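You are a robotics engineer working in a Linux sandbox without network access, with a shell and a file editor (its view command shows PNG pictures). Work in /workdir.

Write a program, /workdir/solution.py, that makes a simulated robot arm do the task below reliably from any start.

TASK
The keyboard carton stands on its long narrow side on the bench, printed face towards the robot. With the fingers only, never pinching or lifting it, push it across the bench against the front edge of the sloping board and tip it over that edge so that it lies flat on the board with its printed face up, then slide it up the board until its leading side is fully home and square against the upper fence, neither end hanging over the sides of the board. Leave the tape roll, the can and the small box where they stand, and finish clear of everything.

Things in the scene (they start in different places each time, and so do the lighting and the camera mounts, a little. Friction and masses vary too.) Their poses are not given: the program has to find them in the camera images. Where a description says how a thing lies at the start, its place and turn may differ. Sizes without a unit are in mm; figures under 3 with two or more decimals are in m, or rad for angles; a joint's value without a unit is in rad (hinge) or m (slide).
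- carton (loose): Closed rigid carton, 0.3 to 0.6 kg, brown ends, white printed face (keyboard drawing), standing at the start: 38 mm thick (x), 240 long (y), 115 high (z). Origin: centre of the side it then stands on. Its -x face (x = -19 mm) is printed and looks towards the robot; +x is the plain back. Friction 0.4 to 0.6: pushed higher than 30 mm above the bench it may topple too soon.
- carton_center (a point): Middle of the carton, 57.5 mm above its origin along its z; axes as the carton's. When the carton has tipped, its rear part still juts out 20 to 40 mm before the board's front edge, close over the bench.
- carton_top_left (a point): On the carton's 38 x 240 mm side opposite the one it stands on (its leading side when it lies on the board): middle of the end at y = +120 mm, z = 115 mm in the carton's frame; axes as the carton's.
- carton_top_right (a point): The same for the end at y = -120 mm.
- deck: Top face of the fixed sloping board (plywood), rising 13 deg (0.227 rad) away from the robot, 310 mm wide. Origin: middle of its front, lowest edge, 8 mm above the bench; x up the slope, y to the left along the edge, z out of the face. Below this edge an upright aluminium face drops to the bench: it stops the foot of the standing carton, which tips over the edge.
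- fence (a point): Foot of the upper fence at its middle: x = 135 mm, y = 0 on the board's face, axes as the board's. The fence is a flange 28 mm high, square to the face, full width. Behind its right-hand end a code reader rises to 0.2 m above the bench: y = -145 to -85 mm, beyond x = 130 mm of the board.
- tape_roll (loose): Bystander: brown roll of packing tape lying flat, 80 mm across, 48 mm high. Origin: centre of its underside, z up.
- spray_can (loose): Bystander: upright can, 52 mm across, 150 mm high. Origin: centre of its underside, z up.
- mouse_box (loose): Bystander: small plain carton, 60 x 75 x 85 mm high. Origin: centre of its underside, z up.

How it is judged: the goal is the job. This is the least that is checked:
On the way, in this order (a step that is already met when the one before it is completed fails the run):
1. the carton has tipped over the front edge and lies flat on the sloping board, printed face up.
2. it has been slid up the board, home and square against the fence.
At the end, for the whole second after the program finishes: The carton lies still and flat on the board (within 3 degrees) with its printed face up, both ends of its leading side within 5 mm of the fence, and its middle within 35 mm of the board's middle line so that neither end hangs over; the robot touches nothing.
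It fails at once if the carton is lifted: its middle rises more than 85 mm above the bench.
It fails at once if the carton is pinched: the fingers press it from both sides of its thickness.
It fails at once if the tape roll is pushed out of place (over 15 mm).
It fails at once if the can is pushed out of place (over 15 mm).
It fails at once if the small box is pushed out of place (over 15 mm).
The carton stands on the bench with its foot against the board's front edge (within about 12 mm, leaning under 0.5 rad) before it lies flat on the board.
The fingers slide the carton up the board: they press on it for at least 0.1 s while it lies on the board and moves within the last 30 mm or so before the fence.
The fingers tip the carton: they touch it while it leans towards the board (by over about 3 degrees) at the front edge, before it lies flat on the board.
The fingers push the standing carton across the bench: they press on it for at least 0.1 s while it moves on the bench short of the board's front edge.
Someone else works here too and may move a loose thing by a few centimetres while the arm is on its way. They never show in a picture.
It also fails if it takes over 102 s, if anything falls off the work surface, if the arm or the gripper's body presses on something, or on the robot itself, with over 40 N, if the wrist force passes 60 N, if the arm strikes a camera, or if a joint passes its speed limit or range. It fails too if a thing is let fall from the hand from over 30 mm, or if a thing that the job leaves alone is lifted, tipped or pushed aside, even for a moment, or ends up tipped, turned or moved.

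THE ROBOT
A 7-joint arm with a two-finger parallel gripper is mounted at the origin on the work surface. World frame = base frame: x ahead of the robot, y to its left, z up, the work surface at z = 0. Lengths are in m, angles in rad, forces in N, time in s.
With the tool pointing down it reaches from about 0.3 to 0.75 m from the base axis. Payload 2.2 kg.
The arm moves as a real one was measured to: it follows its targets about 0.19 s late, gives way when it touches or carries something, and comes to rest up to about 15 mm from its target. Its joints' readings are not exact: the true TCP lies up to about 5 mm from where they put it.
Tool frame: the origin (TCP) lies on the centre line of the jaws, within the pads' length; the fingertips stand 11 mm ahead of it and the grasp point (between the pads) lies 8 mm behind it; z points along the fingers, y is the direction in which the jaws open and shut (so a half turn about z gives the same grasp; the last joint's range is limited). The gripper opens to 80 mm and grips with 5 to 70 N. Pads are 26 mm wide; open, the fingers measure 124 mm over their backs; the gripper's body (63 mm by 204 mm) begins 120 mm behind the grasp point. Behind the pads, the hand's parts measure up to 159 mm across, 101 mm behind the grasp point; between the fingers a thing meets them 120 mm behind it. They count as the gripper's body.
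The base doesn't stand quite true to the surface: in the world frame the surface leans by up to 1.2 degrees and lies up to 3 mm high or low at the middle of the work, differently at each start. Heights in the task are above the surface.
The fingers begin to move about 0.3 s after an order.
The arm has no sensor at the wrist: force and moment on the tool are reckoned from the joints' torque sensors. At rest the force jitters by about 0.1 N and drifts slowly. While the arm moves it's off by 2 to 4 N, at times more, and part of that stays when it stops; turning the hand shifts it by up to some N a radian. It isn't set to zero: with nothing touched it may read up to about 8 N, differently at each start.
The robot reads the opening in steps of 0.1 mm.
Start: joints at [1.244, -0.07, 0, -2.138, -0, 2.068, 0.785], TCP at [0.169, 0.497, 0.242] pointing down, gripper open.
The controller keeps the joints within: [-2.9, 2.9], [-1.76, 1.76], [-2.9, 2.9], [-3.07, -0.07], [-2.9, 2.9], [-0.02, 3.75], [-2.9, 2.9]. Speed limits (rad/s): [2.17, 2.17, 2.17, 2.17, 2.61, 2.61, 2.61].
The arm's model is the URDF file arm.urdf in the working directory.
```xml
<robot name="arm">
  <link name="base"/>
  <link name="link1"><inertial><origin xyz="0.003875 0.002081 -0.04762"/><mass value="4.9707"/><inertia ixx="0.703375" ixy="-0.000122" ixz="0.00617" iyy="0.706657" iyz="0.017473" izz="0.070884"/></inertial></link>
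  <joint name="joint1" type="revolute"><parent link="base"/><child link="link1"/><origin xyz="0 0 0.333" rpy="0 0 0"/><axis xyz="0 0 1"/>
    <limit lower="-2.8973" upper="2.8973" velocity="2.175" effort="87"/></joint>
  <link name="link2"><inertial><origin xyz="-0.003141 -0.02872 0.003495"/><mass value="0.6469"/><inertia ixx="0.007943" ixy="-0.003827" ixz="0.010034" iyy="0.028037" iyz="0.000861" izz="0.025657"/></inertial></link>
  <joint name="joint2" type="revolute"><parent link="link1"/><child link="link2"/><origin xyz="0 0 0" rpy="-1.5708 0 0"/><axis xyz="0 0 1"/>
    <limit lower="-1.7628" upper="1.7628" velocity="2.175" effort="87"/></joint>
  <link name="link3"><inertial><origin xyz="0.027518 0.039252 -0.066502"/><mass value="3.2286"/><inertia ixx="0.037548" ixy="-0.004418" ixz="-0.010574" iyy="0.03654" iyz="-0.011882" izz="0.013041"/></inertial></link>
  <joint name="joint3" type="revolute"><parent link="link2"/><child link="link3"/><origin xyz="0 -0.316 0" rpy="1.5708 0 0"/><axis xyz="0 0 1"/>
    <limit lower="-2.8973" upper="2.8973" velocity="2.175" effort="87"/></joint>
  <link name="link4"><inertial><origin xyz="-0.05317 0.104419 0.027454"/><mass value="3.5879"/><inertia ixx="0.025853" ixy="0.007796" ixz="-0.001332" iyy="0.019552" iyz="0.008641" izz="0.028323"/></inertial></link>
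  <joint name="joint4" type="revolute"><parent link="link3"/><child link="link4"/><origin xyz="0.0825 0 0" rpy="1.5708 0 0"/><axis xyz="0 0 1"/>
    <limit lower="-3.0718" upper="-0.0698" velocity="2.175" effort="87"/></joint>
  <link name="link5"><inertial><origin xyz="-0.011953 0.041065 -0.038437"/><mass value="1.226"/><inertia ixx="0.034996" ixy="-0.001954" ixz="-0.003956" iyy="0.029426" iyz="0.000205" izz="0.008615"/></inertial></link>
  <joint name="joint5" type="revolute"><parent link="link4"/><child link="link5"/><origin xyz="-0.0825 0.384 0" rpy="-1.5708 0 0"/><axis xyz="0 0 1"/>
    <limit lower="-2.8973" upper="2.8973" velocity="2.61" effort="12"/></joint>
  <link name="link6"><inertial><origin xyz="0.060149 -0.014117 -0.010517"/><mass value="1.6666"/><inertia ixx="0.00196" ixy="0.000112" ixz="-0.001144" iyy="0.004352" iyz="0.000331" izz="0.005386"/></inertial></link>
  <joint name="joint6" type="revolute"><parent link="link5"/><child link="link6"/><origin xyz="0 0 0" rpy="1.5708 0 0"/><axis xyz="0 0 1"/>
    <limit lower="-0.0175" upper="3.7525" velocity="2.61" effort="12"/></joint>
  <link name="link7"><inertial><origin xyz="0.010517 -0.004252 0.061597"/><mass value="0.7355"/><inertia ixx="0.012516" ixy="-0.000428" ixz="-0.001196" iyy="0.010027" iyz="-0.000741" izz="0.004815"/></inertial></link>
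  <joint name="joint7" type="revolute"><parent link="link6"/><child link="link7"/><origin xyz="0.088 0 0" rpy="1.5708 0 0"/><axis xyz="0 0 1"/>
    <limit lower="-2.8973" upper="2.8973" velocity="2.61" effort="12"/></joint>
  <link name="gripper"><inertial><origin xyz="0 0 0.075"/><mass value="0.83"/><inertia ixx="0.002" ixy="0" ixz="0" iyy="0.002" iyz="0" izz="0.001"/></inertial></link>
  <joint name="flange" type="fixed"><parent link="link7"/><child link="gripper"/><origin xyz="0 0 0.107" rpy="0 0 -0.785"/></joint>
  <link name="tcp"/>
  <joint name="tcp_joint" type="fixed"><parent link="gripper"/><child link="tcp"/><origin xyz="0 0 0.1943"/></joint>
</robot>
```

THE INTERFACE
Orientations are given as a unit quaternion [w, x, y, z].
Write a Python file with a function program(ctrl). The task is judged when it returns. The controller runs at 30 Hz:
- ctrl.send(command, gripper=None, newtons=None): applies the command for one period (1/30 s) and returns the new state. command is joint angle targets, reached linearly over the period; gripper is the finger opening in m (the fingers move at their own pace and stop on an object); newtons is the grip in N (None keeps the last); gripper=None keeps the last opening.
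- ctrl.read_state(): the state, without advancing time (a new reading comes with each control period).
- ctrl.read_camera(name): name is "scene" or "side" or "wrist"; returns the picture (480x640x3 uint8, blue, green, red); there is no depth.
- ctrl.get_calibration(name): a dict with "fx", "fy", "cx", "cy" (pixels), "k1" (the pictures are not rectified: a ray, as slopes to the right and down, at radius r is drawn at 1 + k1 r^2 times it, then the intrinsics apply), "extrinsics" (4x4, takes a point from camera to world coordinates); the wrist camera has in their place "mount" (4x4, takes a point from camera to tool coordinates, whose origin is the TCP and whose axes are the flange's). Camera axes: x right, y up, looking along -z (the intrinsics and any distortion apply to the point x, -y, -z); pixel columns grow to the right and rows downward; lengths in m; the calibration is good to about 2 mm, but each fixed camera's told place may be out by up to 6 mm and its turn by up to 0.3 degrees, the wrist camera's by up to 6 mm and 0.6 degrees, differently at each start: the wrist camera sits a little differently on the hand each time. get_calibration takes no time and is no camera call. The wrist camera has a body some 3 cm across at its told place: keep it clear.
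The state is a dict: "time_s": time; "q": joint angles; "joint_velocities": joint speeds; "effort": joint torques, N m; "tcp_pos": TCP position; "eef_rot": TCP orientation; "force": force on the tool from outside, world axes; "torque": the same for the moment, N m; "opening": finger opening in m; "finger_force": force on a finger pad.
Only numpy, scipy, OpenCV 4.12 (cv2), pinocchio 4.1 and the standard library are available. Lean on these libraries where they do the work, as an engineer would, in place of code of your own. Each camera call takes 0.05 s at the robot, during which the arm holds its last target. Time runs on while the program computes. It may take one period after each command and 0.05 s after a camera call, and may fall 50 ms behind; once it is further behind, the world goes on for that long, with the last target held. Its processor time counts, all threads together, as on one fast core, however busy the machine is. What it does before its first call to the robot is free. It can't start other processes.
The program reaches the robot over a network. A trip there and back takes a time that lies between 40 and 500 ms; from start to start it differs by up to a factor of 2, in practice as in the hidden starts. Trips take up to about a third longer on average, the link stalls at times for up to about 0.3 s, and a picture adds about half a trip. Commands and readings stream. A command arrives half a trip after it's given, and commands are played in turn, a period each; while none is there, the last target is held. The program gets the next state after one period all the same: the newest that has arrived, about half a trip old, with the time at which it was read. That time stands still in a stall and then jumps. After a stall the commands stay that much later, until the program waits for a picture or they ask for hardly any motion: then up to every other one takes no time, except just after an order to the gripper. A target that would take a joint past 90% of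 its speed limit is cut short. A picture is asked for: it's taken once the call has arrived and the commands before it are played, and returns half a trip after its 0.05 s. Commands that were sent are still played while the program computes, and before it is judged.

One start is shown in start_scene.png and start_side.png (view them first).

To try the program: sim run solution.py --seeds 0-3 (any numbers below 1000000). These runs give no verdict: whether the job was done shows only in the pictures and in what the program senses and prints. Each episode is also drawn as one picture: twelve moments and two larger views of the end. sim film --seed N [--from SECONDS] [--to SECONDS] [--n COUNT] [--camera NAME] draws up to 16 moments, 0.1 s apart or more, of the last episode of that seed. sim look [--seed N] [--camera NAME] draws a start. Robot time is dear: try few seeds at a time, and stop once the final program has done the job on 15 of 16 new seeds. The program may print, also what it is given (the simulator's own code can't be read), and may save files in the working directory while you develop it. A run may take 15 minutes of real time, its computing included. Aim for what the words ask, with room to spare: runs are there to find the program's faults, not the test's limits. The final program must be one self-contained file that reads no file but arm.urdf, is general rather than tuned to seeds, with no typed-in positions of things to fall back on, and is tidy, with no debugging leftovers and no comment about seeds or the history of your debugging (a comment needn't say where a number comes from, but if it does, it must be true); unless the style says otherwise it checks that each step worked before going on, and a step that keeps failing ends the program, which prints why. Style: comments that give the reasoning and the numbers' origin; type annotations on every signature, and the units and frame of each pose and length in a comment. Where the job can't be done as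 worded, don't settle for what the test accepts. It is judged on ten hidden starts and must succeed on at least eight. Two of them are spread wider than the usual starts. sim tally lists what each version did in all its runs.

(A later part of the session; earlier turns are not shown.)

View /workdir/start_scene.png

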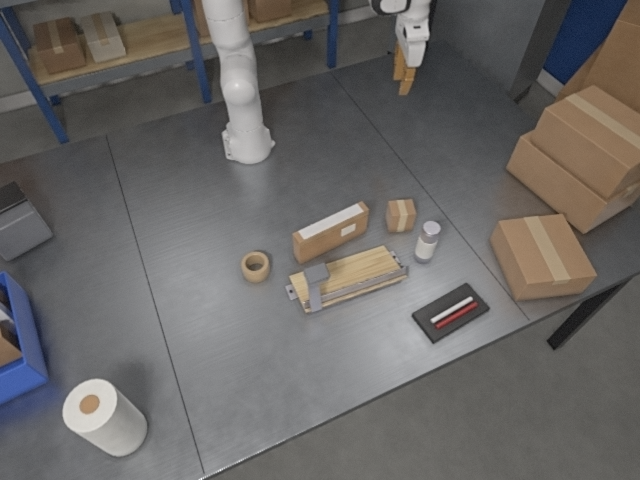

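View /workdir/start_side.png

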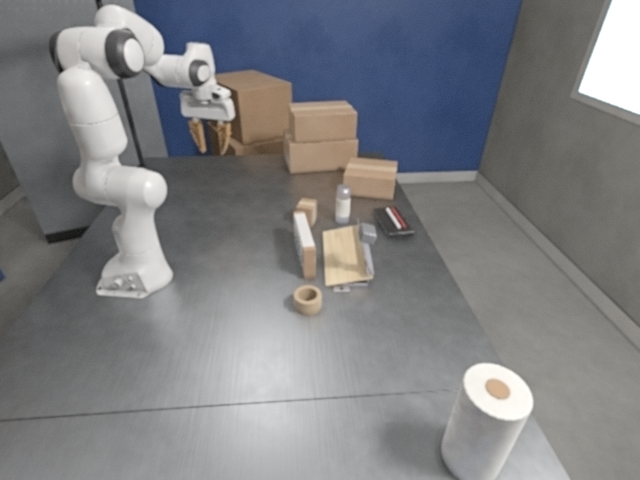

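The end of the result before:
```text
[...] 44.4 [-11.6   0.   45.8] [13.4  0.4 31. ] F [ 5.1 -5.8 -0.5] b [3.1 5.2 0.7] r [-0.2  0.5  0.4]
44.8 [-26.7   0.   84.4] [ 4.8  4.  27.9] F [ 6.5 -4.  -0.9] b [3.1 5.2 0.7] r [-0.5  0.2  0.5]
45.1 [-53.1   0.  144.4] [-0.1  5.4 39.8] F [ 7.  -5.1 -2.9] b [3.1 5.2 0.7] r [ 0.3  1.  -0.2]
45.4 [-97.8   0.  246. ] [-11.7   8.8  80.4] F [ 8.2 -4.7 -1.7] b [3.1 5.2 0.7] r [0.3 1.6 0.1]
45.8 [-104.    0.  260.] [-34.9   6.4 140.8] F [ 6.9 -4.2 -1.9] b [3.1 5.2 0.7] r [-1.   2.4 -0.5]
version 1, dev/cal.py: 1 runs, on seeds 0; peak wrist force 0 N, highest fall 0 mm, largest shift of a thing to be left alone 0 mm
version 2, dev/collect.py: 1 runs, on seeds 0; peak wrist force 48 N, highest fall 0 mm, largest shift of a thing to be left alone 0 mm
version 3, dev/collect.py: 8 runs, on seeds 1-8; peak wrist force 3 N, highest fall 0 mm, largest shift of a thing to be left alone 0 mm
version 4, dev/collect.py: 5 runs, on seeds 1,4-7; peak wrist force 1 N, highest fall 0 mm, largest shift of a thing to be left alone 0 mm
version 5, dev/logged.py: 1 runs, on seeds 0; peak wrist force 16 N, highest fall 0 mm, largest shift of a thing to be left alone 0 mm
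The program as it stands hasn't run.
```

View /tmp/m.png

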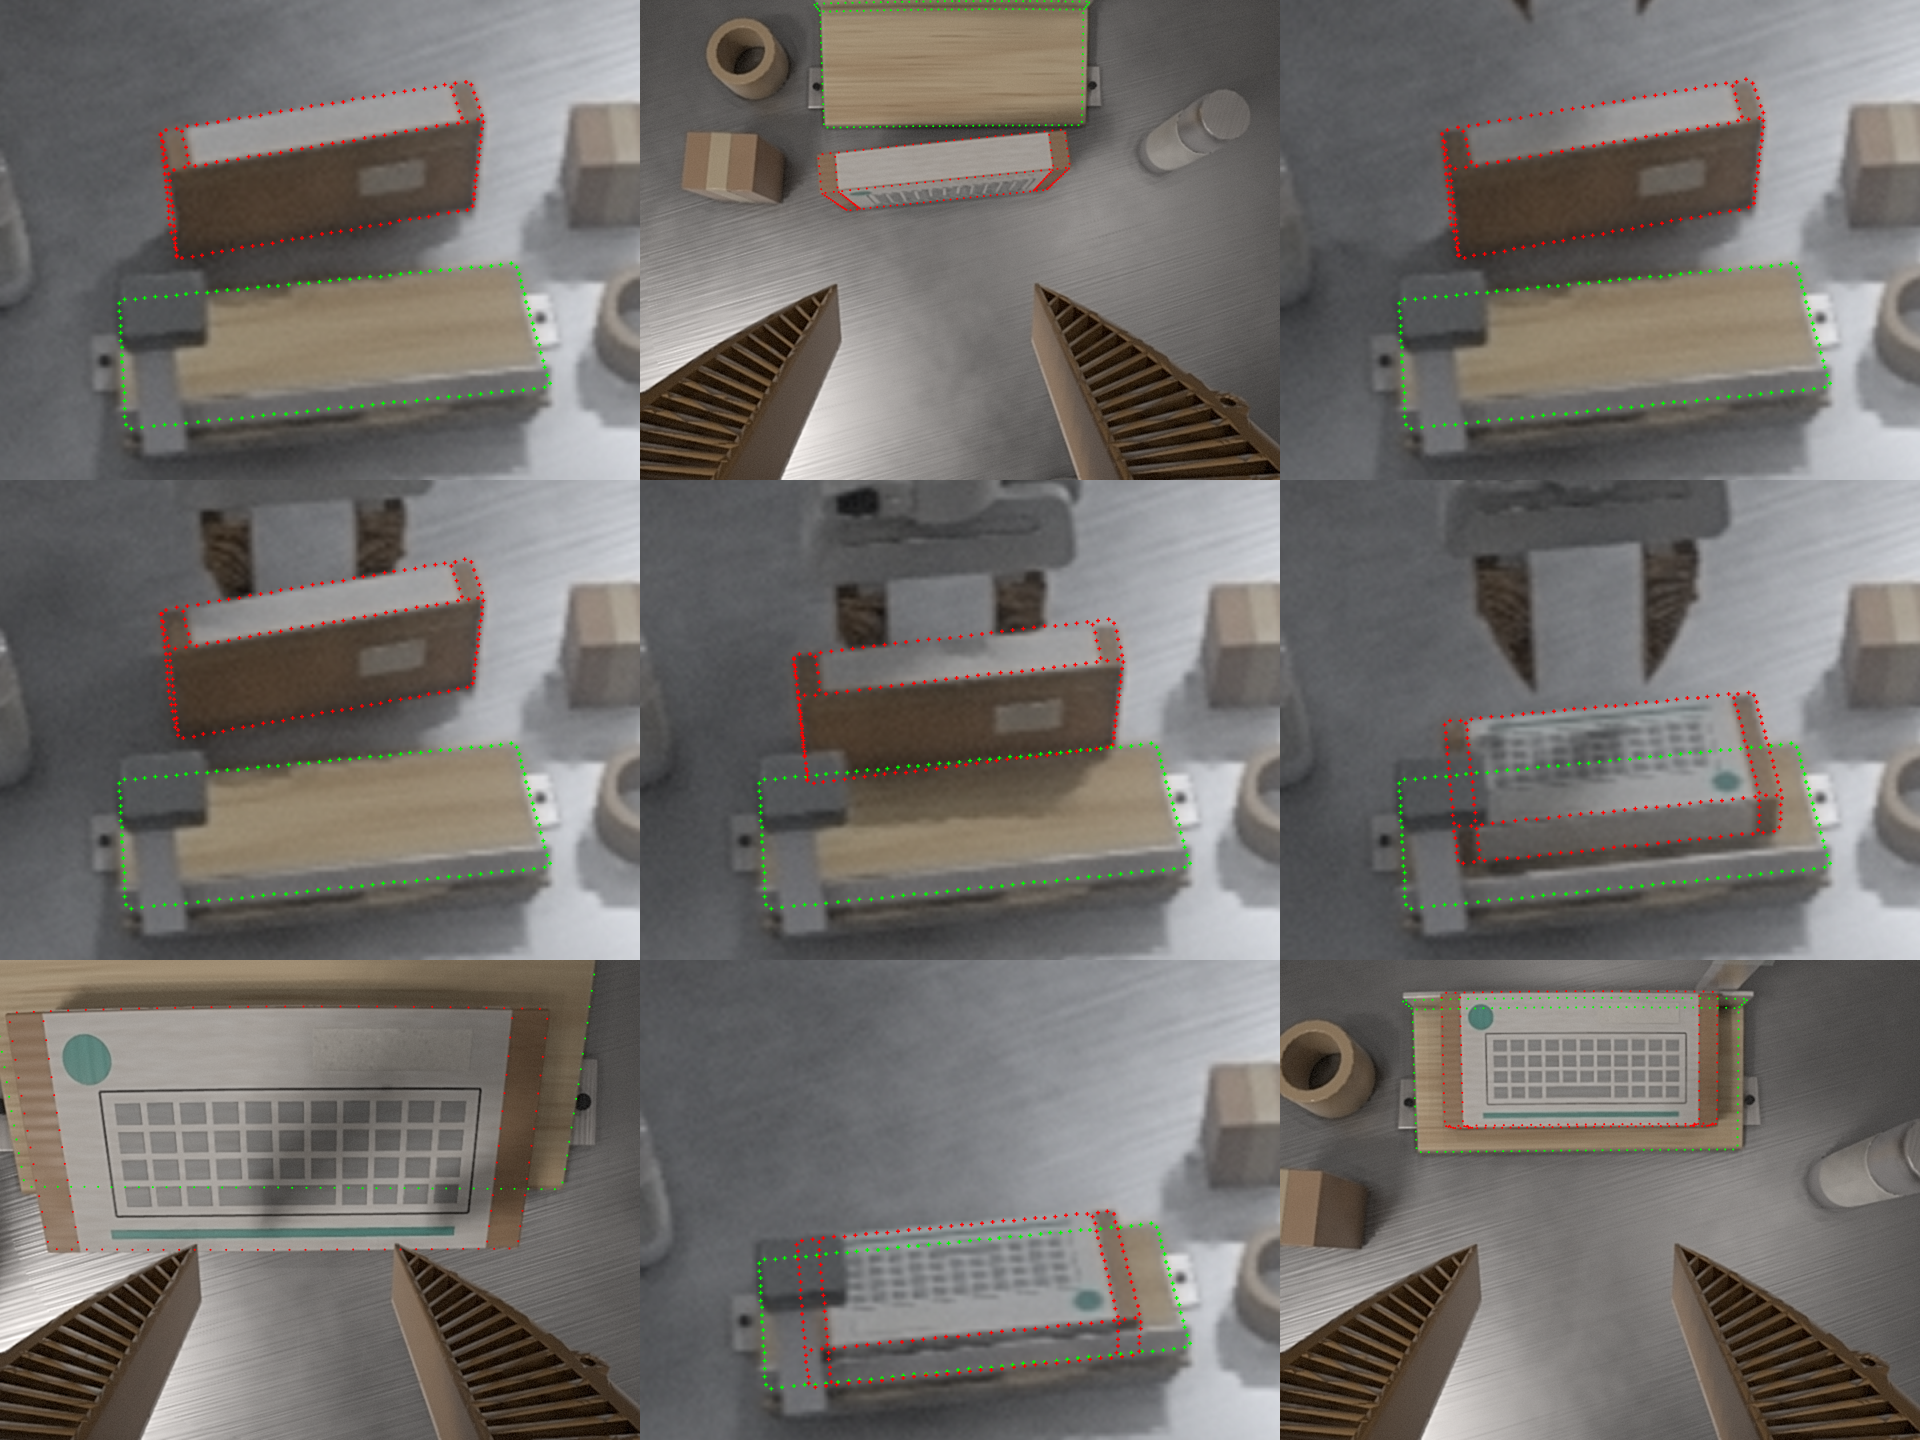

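```bash
cd /workdir; python3 -c "
import pickle,cv2,numpy as np
D=pickle.load(open('data/r_6183.pkl','rb'))
cv2.imwrite('/tmp/m.png',cv2.resize(D['shots'][-1][1][20:210,110:490],None,fx=4,fy=4,interpolation=cv2.INTER_CUBIC))"; sim film --seed 0 --from 30.5 --to 33 --n 12 --camera side;  sim film --seed 0 --from 37 --to 47 --n 6 --camera wrist
```

View /tmp/m.png

```text
picture: /workdir/pics/part_0_0.png
picture: /workdir/pics/part_1_0.png
```

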